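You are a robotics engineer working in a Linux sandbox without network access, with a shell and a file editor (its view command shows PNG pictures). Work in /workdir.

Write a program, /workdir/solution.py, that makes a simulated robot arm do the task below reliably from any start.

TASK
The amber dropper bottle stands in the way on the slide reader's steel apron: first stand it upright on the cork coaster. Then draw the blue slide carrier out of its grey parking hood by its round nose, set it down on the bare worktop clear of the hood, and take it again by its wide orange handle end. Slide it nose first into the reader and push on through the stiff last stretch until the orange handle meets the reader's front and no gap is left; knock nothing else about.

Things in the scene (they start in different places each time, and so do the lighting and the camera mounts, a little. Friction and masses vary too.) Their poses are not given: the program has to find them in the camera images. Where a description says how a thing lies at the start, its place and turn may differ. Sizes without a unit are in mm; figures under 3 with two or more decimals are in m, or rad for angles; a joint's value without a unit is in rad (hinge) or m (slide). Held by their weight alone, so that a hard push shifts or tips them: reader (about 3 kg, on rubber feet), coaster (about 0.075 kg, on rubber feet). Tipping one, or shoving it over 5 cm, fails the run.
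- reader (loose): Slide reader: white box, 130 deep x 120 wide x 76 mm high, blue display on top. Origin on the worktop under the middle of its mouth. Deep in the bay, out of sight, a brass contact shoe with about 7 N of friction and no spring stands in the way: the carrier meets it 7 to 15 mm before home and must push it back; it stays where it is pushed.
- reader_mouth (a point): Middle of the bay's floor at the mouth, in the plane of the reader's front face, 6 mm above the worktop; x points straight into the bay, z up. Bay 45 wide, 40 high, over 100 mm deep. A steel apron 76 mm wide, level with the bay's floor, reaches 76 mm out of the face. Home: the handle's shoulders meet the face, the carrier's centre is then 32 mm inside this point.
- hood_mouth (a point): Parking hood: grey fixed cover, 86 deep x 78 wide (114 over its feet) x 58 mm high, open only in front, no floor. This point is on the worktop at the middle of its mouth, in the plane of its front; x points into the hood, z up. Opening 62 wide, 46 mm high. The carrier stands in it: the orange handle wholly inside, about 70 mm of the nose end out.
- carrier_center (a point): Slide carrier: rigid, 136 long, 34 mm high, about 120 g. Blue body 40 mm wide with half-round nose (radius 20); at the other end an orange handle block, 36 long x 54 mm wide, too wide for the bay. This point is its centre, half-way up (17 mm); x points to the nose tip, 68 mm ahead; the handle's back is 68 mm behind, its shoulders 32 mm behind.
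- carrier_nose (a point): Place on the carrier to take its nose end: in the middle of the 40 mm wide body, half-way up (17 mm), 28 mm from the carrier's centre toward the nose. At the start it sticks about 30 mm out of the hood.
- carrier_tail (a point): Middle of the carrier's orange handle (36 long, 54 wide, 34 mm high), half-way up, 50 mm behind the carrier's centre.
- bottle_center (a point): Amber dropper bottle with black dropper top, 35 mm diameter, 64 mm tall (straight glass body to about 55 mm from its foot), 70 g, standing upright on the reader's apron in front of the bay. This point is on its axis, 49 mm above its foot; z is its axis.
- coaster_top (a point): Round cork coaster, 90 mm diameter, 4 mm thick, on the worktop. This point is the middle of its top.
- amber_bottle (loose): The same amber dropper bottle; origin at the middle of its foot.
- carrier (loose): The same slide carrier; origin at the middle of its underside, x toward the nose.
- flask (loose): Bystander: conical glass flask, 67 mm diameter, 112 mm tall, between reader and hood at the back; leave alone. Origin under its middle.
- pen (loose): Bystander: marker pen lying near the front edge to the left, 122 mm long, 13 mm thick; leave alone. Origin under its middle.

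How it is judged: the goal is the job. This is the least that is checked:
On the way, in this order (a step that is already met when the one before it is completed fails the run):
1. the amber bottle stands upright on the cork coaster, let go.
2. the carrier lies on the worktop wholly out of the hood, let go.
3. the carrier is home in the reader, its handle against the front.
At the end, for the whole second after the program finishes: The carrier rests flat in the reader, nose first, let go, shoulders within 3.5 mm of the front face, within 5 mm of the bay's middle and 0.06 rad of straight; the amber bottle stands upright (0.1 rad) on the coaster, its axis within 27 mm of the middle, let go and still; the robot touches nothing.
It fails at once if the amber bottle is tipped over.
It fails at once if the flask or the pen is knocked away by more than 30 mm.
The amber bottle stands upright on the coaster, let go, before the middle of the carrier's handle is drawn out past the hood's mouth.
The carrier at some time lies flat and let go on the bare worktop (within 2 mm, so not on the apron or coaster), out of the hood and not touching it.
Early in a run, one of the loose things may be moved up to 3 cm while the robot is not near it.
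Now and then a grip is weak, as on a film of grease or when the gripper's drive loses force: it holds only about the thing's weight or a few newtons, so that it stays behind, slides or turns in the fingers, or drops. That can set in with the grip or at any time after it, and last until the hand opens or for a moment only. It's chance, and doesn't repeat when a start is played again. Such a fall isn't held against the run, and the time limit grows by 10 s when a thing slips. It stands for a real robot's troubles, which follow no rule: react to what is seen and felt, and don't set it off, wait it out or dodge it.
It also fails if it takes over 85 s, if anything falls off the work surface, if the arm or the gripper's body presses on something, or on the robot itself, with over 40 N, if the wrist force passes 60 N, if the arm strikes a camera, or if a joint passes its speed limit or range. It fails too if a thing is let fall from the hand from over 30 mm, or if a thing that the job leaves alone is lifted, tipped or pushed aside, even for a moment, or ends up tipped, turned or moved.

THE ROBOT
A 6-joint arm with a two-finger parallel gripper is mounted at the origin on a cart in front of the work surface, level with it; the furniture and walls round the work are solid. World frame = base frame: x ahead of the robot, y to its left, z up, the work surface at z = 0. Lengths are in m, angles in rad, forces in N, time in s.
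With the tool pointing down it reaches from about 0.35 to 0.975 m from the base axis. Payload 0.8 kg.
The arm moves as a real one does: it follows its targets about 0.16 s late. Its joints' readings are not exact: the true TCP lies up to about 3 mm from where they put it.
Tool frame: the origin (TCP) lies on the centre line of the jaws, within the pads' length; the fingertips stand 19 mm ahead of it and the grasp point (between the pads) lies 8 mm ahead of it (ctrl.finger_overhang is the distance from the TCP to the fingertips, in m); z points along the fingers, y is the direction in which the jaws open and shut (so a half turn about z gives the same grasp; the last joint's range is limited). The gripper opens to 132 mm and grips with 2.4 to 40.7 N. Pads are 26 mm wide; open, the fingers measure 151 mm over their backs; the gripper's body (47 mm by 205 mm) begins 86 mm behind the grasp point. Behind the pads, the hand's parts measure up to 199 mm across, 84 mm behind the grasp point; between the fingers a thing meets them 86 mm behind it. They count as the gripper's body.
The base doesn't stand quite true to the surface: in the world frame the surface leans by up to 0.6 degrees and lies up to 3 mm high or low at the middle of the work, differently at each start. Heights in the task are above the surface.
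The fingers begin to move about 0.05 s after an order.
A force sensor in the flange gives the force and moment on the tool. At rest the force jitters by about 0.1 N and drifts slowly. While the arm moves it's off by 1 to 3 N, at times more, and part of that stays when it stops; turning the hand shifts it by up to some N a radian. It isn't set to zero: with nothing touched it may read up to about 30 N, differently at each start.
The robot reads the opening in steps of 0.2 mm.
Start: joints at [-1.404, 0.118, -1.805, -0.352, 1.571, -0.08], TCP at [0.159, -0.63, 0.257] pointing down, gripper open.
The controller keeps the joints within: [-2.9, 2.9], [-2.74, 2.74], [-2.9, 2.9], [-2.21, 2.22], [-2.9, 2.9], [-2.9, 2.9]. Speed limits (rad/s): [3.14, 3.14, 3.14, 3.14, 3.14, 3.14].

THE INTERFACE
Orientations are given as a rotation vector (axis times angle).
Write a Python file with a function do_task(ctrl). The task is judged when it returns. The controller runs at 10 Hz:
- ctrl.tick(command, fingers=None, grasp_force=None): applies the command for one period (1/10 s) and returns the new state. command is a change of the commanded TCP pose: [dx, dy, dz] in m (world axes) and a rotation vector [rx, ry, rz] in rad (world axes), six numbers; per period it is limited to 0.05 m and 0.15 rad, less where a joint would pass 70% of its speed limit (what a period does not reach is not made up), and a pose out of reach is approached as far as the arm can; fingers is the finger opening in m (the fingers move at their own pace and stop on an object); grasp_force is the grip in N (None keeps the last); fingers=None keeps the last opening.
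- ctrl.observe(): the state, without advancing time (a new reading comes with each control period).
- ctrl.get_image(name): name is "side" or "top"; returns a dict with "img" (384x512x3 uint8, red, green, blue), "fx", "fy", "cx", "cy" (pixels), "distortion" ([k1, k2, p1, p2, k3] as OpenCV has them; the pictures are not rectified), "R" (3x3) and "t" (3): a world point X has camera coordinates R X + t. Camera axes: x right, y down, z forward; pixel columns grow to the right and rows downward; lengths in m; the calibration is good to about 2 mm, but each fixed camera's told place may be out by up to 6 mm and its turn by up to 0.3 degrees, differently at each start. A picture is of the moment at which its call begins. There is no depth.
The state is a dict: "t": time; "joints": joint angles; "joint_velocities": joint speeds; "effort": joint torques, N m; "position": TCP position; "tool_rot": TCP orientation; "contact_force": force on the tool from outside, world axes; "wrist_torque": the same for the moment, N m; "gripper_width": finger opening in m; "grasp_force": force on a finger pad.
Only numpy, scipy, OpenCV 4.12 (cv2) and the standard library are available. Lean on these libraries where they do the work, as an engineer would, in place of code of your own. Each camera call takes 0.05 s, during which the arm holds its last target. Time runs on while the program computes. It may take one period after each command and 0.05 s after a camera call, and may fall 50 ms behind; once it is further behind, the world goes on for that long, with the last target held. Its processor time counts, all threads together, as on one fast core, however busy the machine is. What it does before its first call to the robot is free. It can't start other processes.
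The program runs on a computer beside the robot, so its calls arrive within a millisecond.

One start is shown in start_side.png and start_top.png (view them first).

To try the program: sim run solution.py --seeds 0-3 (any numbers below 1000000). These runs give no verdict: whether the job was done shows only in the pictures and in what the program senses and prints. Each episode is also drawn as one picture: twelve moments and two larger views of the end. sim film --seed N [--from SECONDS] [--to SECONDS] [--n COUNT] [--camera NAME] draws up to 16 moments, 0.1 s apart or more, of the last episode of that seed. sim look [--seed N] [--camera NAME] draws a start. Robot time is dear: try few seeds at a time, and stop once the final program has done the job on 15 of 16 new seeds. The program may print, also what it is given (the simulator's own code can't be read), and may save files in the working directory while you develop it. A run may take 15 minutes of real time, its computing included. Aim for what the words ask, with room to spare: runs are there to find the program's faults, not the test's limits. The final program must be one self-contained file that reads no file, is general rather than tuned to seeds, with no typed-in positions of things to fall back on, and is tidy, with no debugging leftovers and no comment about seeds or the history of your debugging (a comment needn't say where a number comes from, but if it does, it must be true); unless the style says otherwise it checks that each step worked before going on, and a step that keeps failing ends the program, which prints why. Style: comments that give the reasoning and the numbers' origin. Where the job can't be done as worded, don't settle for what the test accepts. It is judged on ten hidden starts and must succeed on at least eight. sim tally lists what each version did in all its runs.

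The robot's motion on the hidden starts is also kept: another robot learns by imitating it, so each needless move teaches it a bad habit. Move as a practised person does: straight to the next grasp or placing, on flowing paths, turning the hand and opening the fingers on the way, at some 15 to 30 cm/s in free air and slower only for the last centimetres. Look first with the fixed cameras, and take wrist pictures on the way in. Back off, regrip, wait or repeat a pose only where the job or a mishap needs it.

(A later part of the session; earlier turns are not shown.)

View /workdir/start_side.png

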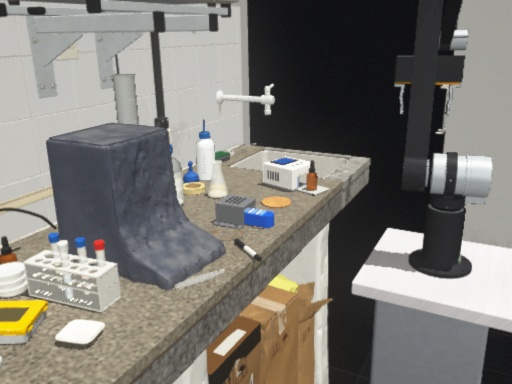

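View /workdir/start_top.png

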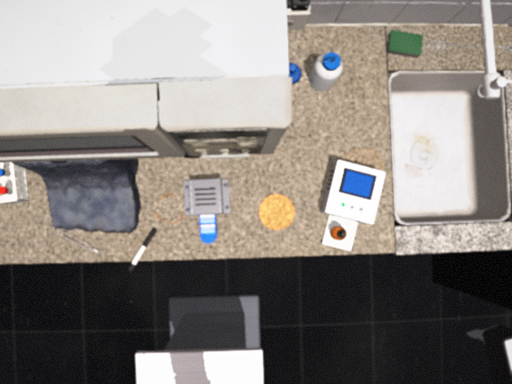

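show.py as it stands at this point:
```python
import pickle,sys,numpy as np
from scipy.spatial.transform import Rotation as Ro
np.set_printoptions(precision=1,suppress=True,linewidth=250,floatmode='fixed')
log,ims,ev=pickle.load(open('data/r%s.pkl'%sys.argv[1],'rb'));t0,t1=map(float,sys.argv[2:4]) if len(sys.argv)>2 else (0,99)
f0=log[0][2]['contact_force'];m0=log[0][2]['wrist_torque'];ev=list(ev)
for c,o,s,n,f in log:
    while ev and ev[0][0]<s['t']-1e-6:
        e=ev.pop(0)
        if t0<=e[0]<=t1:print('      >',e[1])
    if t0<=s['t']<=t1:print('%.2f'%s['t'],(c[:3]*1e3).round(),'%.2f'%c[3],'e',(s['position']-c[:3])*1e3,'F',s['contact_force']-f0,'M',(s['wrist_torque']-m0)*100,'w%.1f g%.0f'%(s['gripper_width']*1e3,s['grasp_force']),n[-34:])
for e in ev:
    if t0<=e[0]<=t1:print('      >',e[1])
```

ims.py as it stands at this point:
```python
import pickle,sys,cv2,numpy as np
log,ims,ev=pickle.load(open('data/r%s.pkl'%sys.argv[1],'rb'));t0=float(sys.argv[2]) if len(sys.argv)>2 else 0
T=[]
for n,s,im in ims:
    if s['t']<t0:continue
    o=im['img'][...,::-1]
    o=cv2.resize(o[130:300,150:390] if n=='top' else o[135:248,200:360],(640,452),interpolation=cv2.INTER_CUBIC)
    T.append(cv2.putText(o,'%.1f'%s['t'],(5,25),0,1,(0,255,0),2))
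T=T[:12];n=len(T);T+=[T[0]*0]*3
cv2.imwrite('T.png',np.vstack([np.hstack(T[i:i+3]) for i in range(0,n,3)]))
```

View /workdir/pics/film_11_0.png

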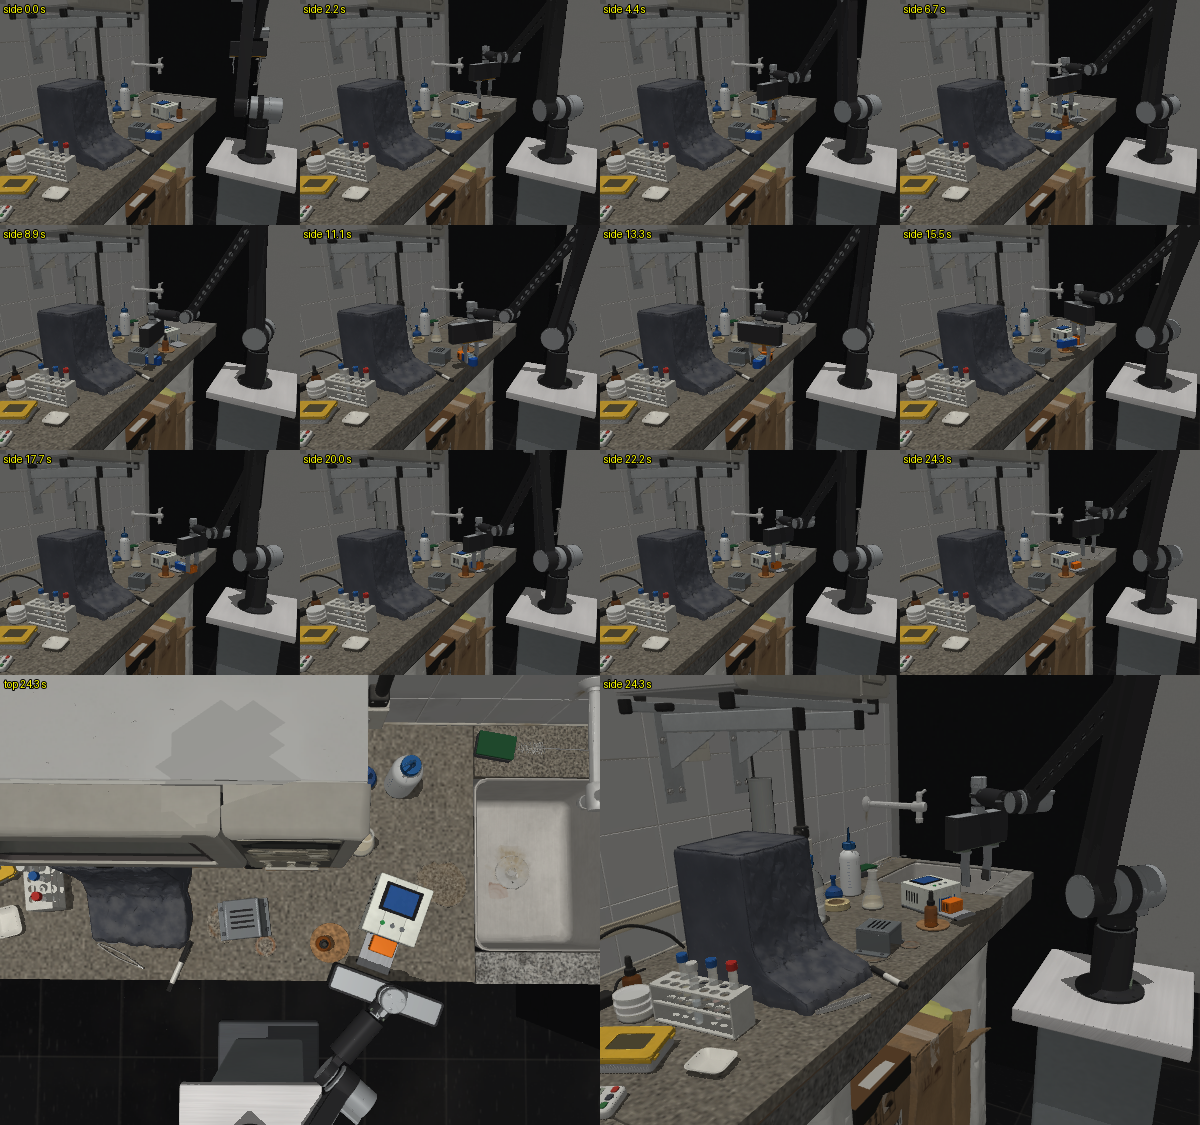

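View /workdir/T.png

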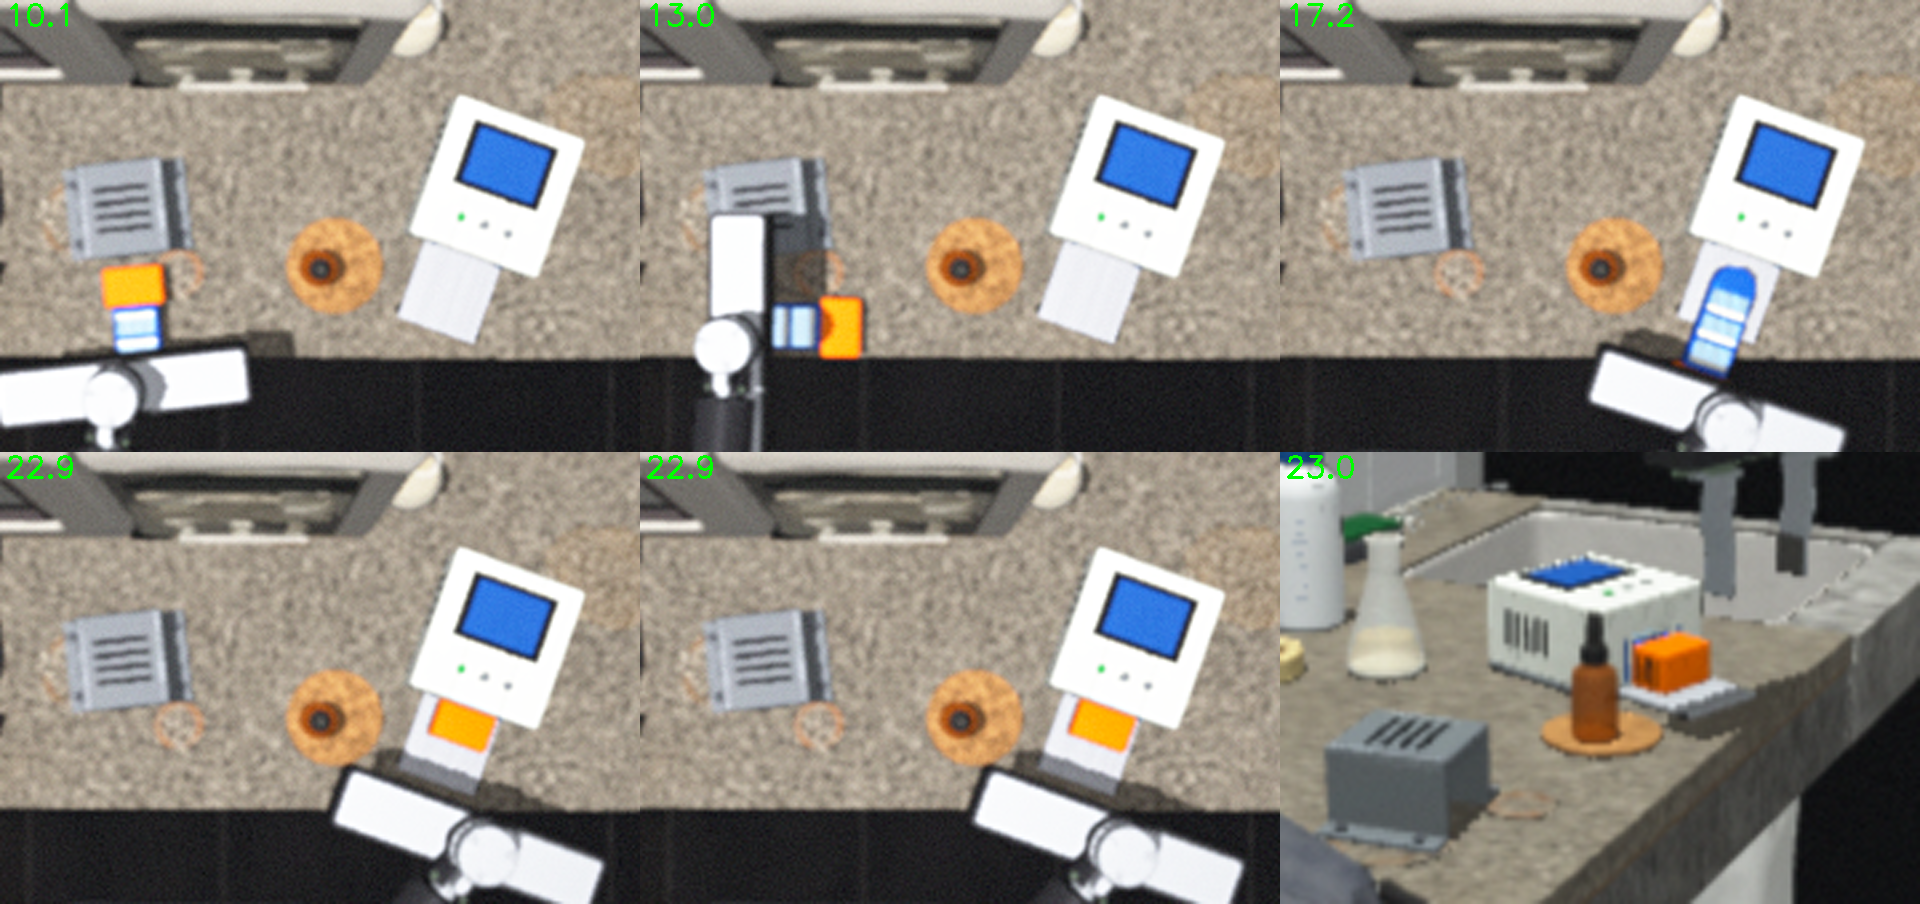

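```bash
cd /workdir; python3 show.py 8138 3.0 8.2; sim film --seed 0 --from 5.6 --to 7.6 --n 12 --camera side
```

```text
3.00 [ 445.0 -295.0   47.0] -0.33 e [0.6 0.6 3.7] F [-5.9 -3.3  0.7] M [-26.4   8.5  -8.9] w70.1 g0 move_bottle/settle
3.10 [ 445.0 -295.0   47.0] -0.33 e [0.7 0.3 2.0] F [-5.1 -1.7  0.7] M [-26.8   7.7  -8.6] w70.1 g0 move_bottle/settle
3.20 [ 445.0 -295.0   47.0] -0.33 e [0.7 0.2 1.4] F [-5.7 -2.6  0.7] M [-27.5   8.2  -9.1] w65.6 g0 move_bottle/grip
      > fit ['PLATE_EDGES'] [ 446.6 -294.2 -352.6] d[ 0.9  0.1 -4.5] sup 0.99 seen 1.00
      > fit ['COASTER_EDGES'] [ 468.5 -157.7   -0. ] d[ 0.  -0.1 -0. ] sup 1.00 seen 0.87
      > fit ['CARRIER_EDGES'] [  481.3    16.3 -3030.3] d[ 0.2 -0.1 -3.5] sup 0.95 seen 0.45
3.35 [ 445.0 -295.0   47.0] -0.33 e [0.5 0.3 0.9] F [-5.6 -2.5  1.1] M [-26.8   8.9  -9.0] w37.6 g0 move_bottle/grip
3.45 [ 445.0 -295.0   47.0] -0.33 e [0.5 0.3 0.8] F [-5.8 -2.2  1.1] M [-22.8  13.0  -8.9] w34.2 g20 move_bottle/grip
3.55 [ 445.0 -295.0   47.0] -0.33 e [0.5 0.2 0.8] F [-5.7 -2.3  1.6] M [-21.7  13.8  -9.1] w34.2 g20 move_bottle/grip
      > amber_top 53.0 z 47.8
3.70 [ 445.0 -295.0   50.0] -0.33 e [ 0.4 -0.4 -2.7] F [-6.0 -2.0  1.5] M [-21.1  13.8  -8.3] w34.2 g20 _bottle/carry_bottle/travel/follow
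3.80 [ 445.0 -291.0   58.0] -0.33 e [-1.0 -4.1 -9.7] F [-4.8 -3.1  0.5] M [-30.5   1.1  -8.6] w34.2 g20 _bottle/carry_bottle/travel/follow
3.90 [ 447.0 -279.0   60.0] -0.33 e [ -6.2 -14.0  -9.7] F [-5.6 -2.8 -1.8] M [-26.2   9.4  -9.5] w34.2 g20 _bottle/carry_bottle/travel/follow
4.00 [ 450.0 -262.0   60.0] -0.33 e [ -9.6 -29.6  -3.3] F [-7.3 -3.5 -0.3] M [-41.5  12.1  -9.2] w34.2 g20 _bottle/carry_bottle/travel/follow
      > amber_top 62.0 z 56.7
4.15 [ 453.0 -246.0   60.0] -0.33 e [ -3.6 -18.5  -1.3] F [-5.6 -3.3 -0.8] M [-26.6   8.8  -8.8] w34.2 g20 _bottle/carry_bottle/travel/follow
4.25 [ 455.0 -229.0   60.0] -0.33 e [ -2.7 -20.6  -0.3] F [-5.0 -3.3  0.4] M [-26.5   1.7  -9.8] w34.2 g20 _bottle/carry_bottle/travel/follow
      > amber_top 65.0 z 59.7
4.40 [ 458.0 -212.0   60.0] -0.33 e [ -2.4 -16.7  -0.2] F [-6.4 -1.5 -0.2] M [-21.4   3.9  -9.9] w34.2 g20 _bottle/carry_bottle/travel/follow
4.50 [ 461.0 -196.0   59.0] -0.33 e [ -3.9 -22.8   1.0] F [-5.4 -2.7 -0.7] M [-29.2   7.1  -9.7] w34.2 g20 _bottle/carry_bottle/travel/follow
4.60 [ 463.0 -180.0   59.0] -0.33 e [ -5.0 -25.6   1.1] F [-5.1 -2.1 -0.3] M [-28.7  10.2  -9.3] w34.2 g20 _bottle/carry_bottle/travel/follow
      > amber_top 65.0 z 59.8
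4.75 [ 465.0 -168.0   58.0] -0.33 e [ -2.6 -15.6   1.6] F [-6.3 -3.9  0.7] M [-27.7   8.2  -9.6] w34.2 g20 _bottle/carry_bottle/travel/follow
4.85 [ 466.0 -161.0   54.0] -0.33 e [-0.1 -8.7  4.6] F [-4.8 -2.6 -0.7] M [-18.8   1.5  -9.0] w34.2 g20 _bottle/carry_bottle/travel/follow
4.95 [ 467.0 -159.0   51.0] -0.33 e [-0.4 -5.2  6.0] F [-5.4 -2.2 -0.7] M [-28.5  11.0  -8.6] w34.2 g20 _bottle/carry_bottle/travel/follow
      > amber_top 62.0 z 57.0
      > fit ['PLATE_EDGES'] [ 468.8 -160.9 -347.5] d[1.3 2.4 3.6] sup 1.00 seen 1.00
      > fit ['COASTER_EDGES'] [ 468.  -157.6   -0. ] d[-0.5  0.2 -0. ] sup 1.00 seen 0.17
5.15 [ 467.0 -159.0   50.0] -0.33 e [ 0.3 -1.0  4.4] F [-6.8 -2.7 -0.8] M [-27.1  10.9  -8.8] w34.2 g20 move_bottle/w/touch_down
5.25 [ 467.0 -159.0   48.0] -0.33 e [ 0.5 -0.5  4.1] F [-5.9 -3.5  0.2] M [-27.1   8.4  -9.0] w34.2 g20 move_bottle/w/touch_down
5.35 [ 467.0 -159.0   47.0] -0.33 e [ 0.2 -0.4  3.4] F [-5.5 -1.9  0.6] M [-26.9   8.6  -8.7] w34.2 g20 move_bottle/w/touch_down
5.45 [ 467.0 -159.0   45.0] -0.33 e [-0.0 -0.4  2.9] F [-5.8 -2.4  0.2] M [-26.3   8.1  -9.0] w34.2 g20 move_bottle/w/touch_down
5.55 [ 467.0 -159.0   44.0] -0.33 e [-0.1 -0.5  2.7] F [-5.6 -2.4  0.8] M [-26.0   8.1  -9.2] w34.2 g20 move_bottle/w/touch_down
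5.65 [ 467.0 -159.0   43.0] -0.33 e [ 1.2 -1.0  4.1] F [-7.5 -1.6  4.3] M [-12.3  36.0  -8.7] w34.2 g20 move_bottle/w/touch_down
5.75 [ 467.0 -159.0   47.0] -0.33 e [ 1.9 -1.3 -0.0] F [-6.9 -2.0  5.0] M [-11.0  38.0  -8.6] w34.2 g20 move_bottle/w/touch_down
      > touch_down 46.7
5.85 [ 467.0 -159.0   47.0] -0.33 e [ 0.5 -1.0 -1.4] F [-4.7 -3.0  0.5] M [-28.6   3.6  -8.9] w38.7 g0 move_bottle/release
5.95 [ 467.0 -159.0   47.0] -0.33 e [-2.3  0.2 -3.7] F [-5.2 -2.4  0.5] M [-25.6   9.4  -9.2] w56.5 g0 move_bottle/release
6.05 [ 467.0 -159.0   47.0] -0.33 e [-1.3  0.1 -2.5] F [-5.7 -2.4  1.0] M [-27.1   7.3  -9.0] w68.2 g0 move_bottle/release
      > fit ['PLATE_EDGES'] [ 468.6 -158.2 -350.4] d[ 0.7 -0.2  3.8] sup 1.00 seen 1.00
      > fit ['COASTER_EDGES'] [ 468.4 -157.3   -0. ] d[-0.1  0.4 -0. ] sup 1.00 seen 0.24
      > fit ['CARRIER_EDGES'] [  481.3    16.3 -3031.6] d[-0.  -0.  -1.2] sup 0.95 seen 0.45
6.20 [ 467.0 -158.0   50.0] -0.33 e [-1.2 -0.1 -4.8] F [-5.4 -2.4  0.9] M [-28.3   4.6  -9.0] w68.7 g0 r/rest_carrier/reach/travel/follow
6.30 [ 467.0 -157.0   61.0] -0.33 e [ -2.4  -0.4 -12.9] F [-6.4 -2.9 -0.0] M [-26.9   7.9  -9.5] w68.1 g0 r/rest_carrier/reach/travel/follow
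6.40 [ 466.0 -155.0   78.0] -0.32 e [ -3.2  -1.2 -22.6] F [-5.8 -2.6 -0.5] M [-28.4   4.8  -9.2] w68.1 g0 r/rest_carrier/reach/travel/follow
6.50 [ 466.0 -153.0   99.0] -0.32 e [ -5.3  -1.5 -32.4] F [-7.4 -2.6 -0.9] M [-28.1   9.3 -10.2] w68.1 g0 r/rest_carrier/reach/travel/follow
6.60 [ 466.0 -150.0  117.0] -0.31 e [ -4.3  -2.4 -31.5] F [-6.4 -3.3  0.1] M [-28.7   6.7  -9.4] w68.1 g0 r/rest_carrier/reach/travel/follow
6.70 [ 466.0 -146.0  130.0] -0.30 e [ -3.4  -3.4 -25.9] F [-3.8 -2.7  1.7] M [-27.4   6.0  -9.6] w68.1 g0 r/rest_carrier/reach/travel/follow
6.80 [ 465.0 -140.0  137.0] -0.28 e [ -3.1  -7.3 -17.7] F [-6.2 -3.0  0.5] M [-28.1   7.9  -9.9] w68.1 g0 r/rest_carrier/reach/travel/follow
      > amber_top 51.0 z 119.1
6.95 [ 464.0 -129.0  140.0] -0.25 e [ -2.5 -11.0  -8.3] F [-6.2 -2.8  1.2] M [-29.4   6.8  -9.8] w68.1 g0 r/rest_carrier/reach/travel/follow
7.05 [ 463.0 -113.0  139.0] -0.21 e [ -1.4 -21.9  -3.5] F [-6.0 -3.6  0.9] M [-29.2   9.5 -10.2] w68.1 g0 r/rest_carrier/reach/travel/follow
7.15 [461.0 -95.0 137.0] -0.16 e [  2.3 -33.0   5.0] F [-5.8 -4.3  2.2] M [-52.3  13.2 -10.3] w68.1 g0 r/rest_carrier/reach/travel/follow
7.25 [459.0 -78.0 128.0] -0.12 e [  6.4 -25.9  13.9] F [-6.6 -2.4 -0.1] M [-30.1   6.4 -10.3] w68.1 g0 r/rest_carrier/reach/travel/follow
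7.35 [458.0 -60.0 116.0] -0.07 e [  6.0 -24.2  19.5] F [-4.9 -3.4  1.7] M [-33.8   6.7 -10.7] w68.1 g0 r/rest_carrier/reach/travel/follow
7.45 [456.0 -41.0 103.0] -0.02 e [  7.5 -25.9  25.3] F [-6.9 -2.4  1.4] M [-36.1   5.0 -12.5] w68.1 g0 r/rest_carrier/reach/travel/follow
7.55 [454.0 -23.0  90.0] 0.03 e [  6.8 -26.2  25.1] F [-5.6 -3.5  0.2] M [-34.3   6.9 -11.3] w68.1 g0 r/rest_carrier/reach/travel/follow
7.65 [453.0  -8.0  80.0] 0.07 e [  6.7 -22.3  23.3] F [-8.2 -5.1  0.2] M [-38.1   5.3 -12.9] w68.1 g0 r/rest_carrier/reach/travel/follow
7.75 [452.0   4.0  71.0] 0.10 e [  6.6 -15.6  20.9] F [-8.1 -3.3  1.1] M [-28.4   2.5 -13.9] w68.1 g0 r/rest_carrier/reach/travel/follow
7.85 [451.0  11.0  62.0] 0.12 e [  6.0 -10.2  20.9] F [-6.3 -4.4  1.0] M [-39.2   3.7 -13.3] w68.1 g0 r/rest_carrier/reach/travel/follow
7.95 [451.0  12.0  49.0] 0.13 e [ 5.9 -2.5 24.3] F [-7.7 -4.1  1.5] M [-37.9   5.2 -13.6] w68.1 g0 r/rest_carrier/reach/travel/follow
8.05 [451.0  13.0  39.0] 0.13 e [ 5.5  1.8 22.7] F [-7.3 -3.8 -0.3] M [-38.6   3.4 -13.9] w68.1 g0 r/rest_carrier/reach/travel/follow
8.15 [451.0  13.0  33.0] 0.13 e [ 5.0  3.2 18.0] F [-8.1 -5.2  0.5] M [-40.8   3.2 -13.4] w68.1 g0 r/rest_carrier/reach/travel/follow
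picture: /workdir/pics/part_0_0.png
```

View /workdir/pics/part_0_0.png

```bash
cd /workdir; python3 ims.py 8138 3
```

View /workdir/T.png

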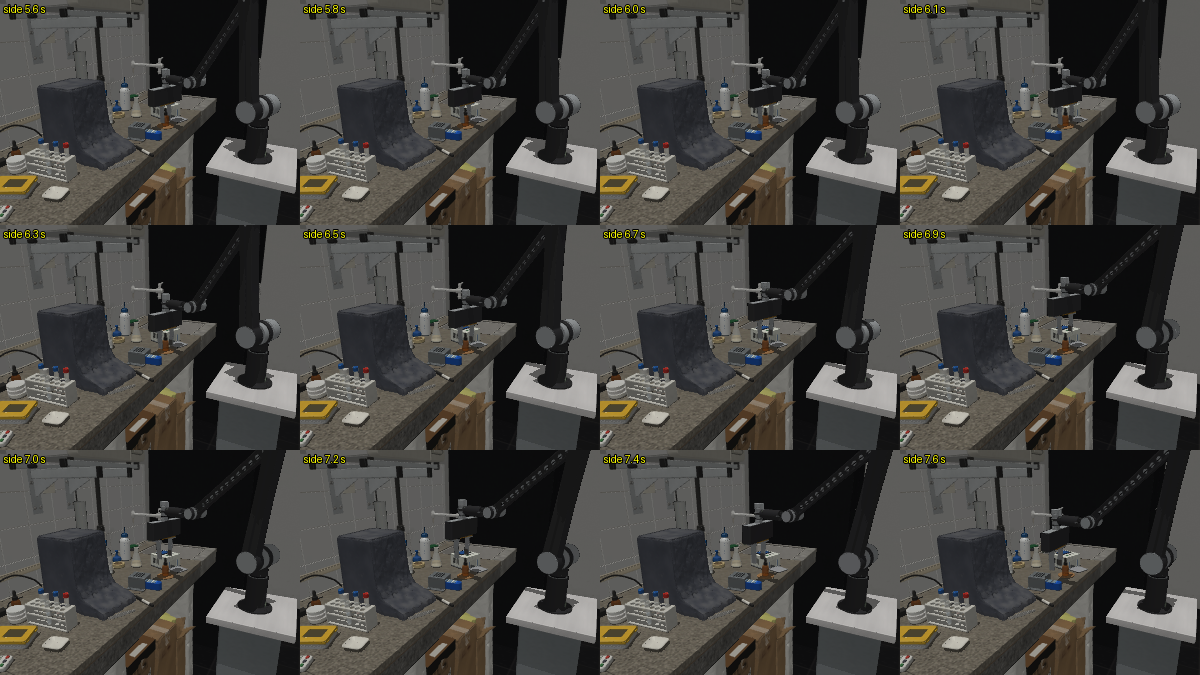

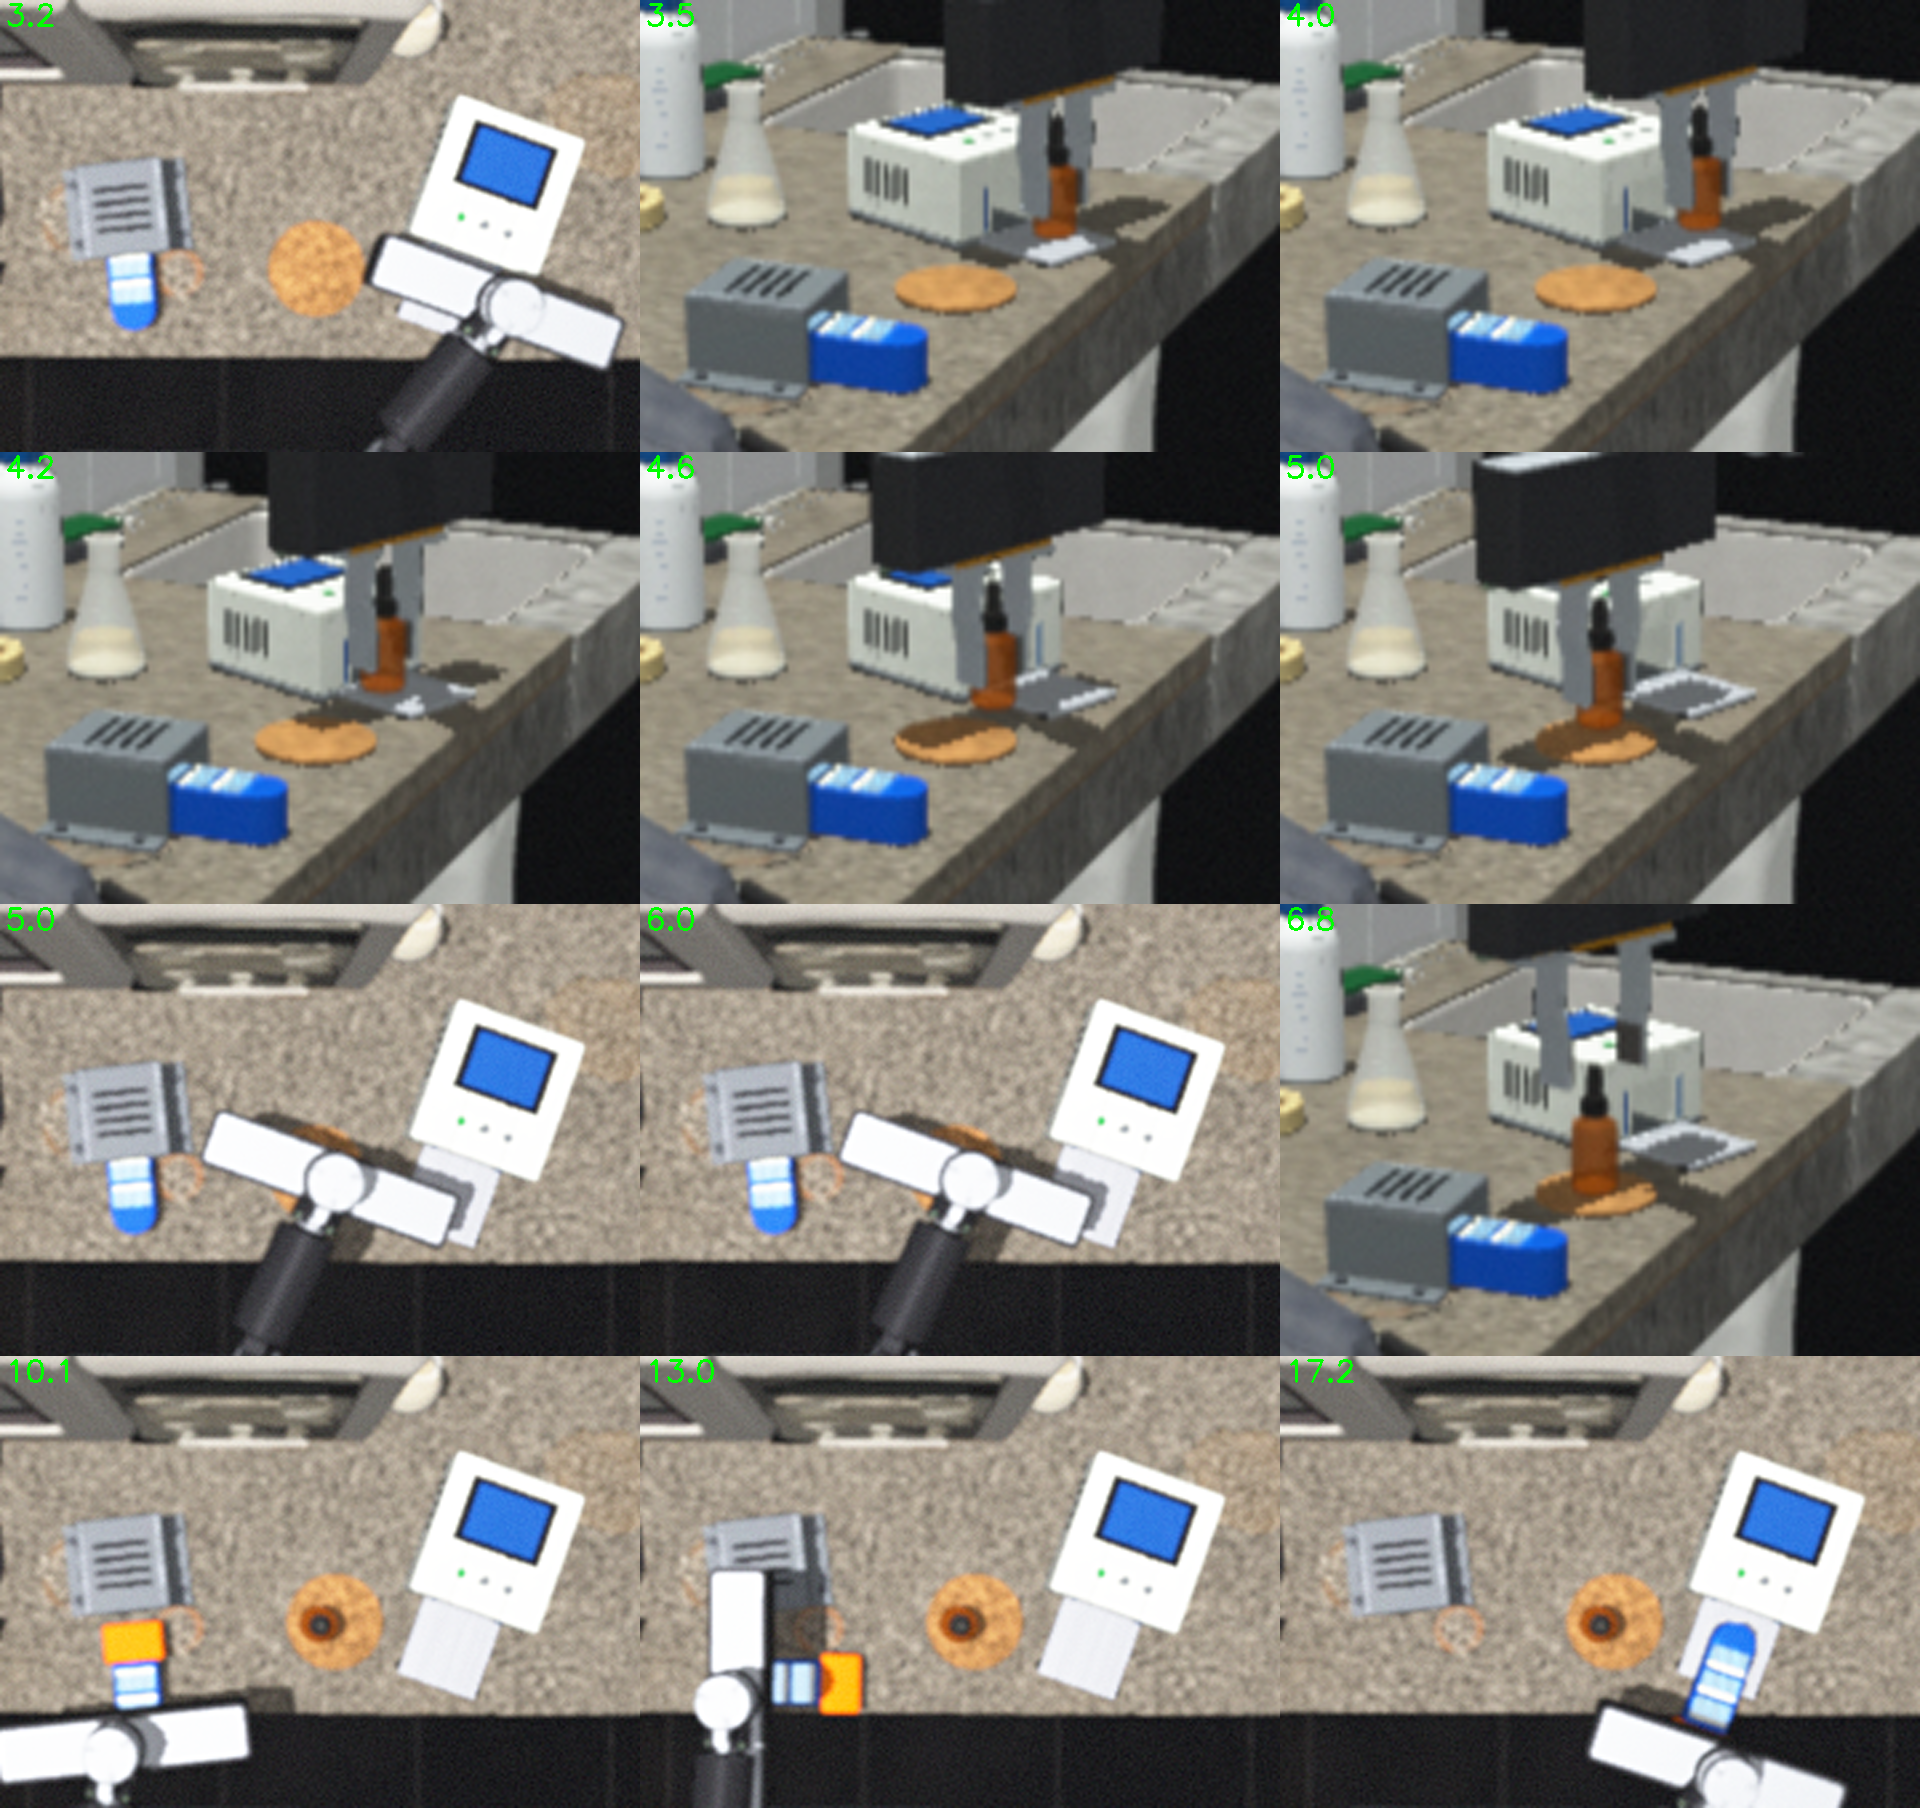

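```bash
cd /workdir; sim film --seed 0 --from 7.0 --to 10.3 --n 12 --camera top
```

View /workdir/pics/part_0_1.png

```text
picture: /workdir/pics/part_1_0.png
```

```text
The path /workdir/pics/part_0_1.png does not exist. Please provide a valid path.
```

View /workdir/pics/part_1_0.png

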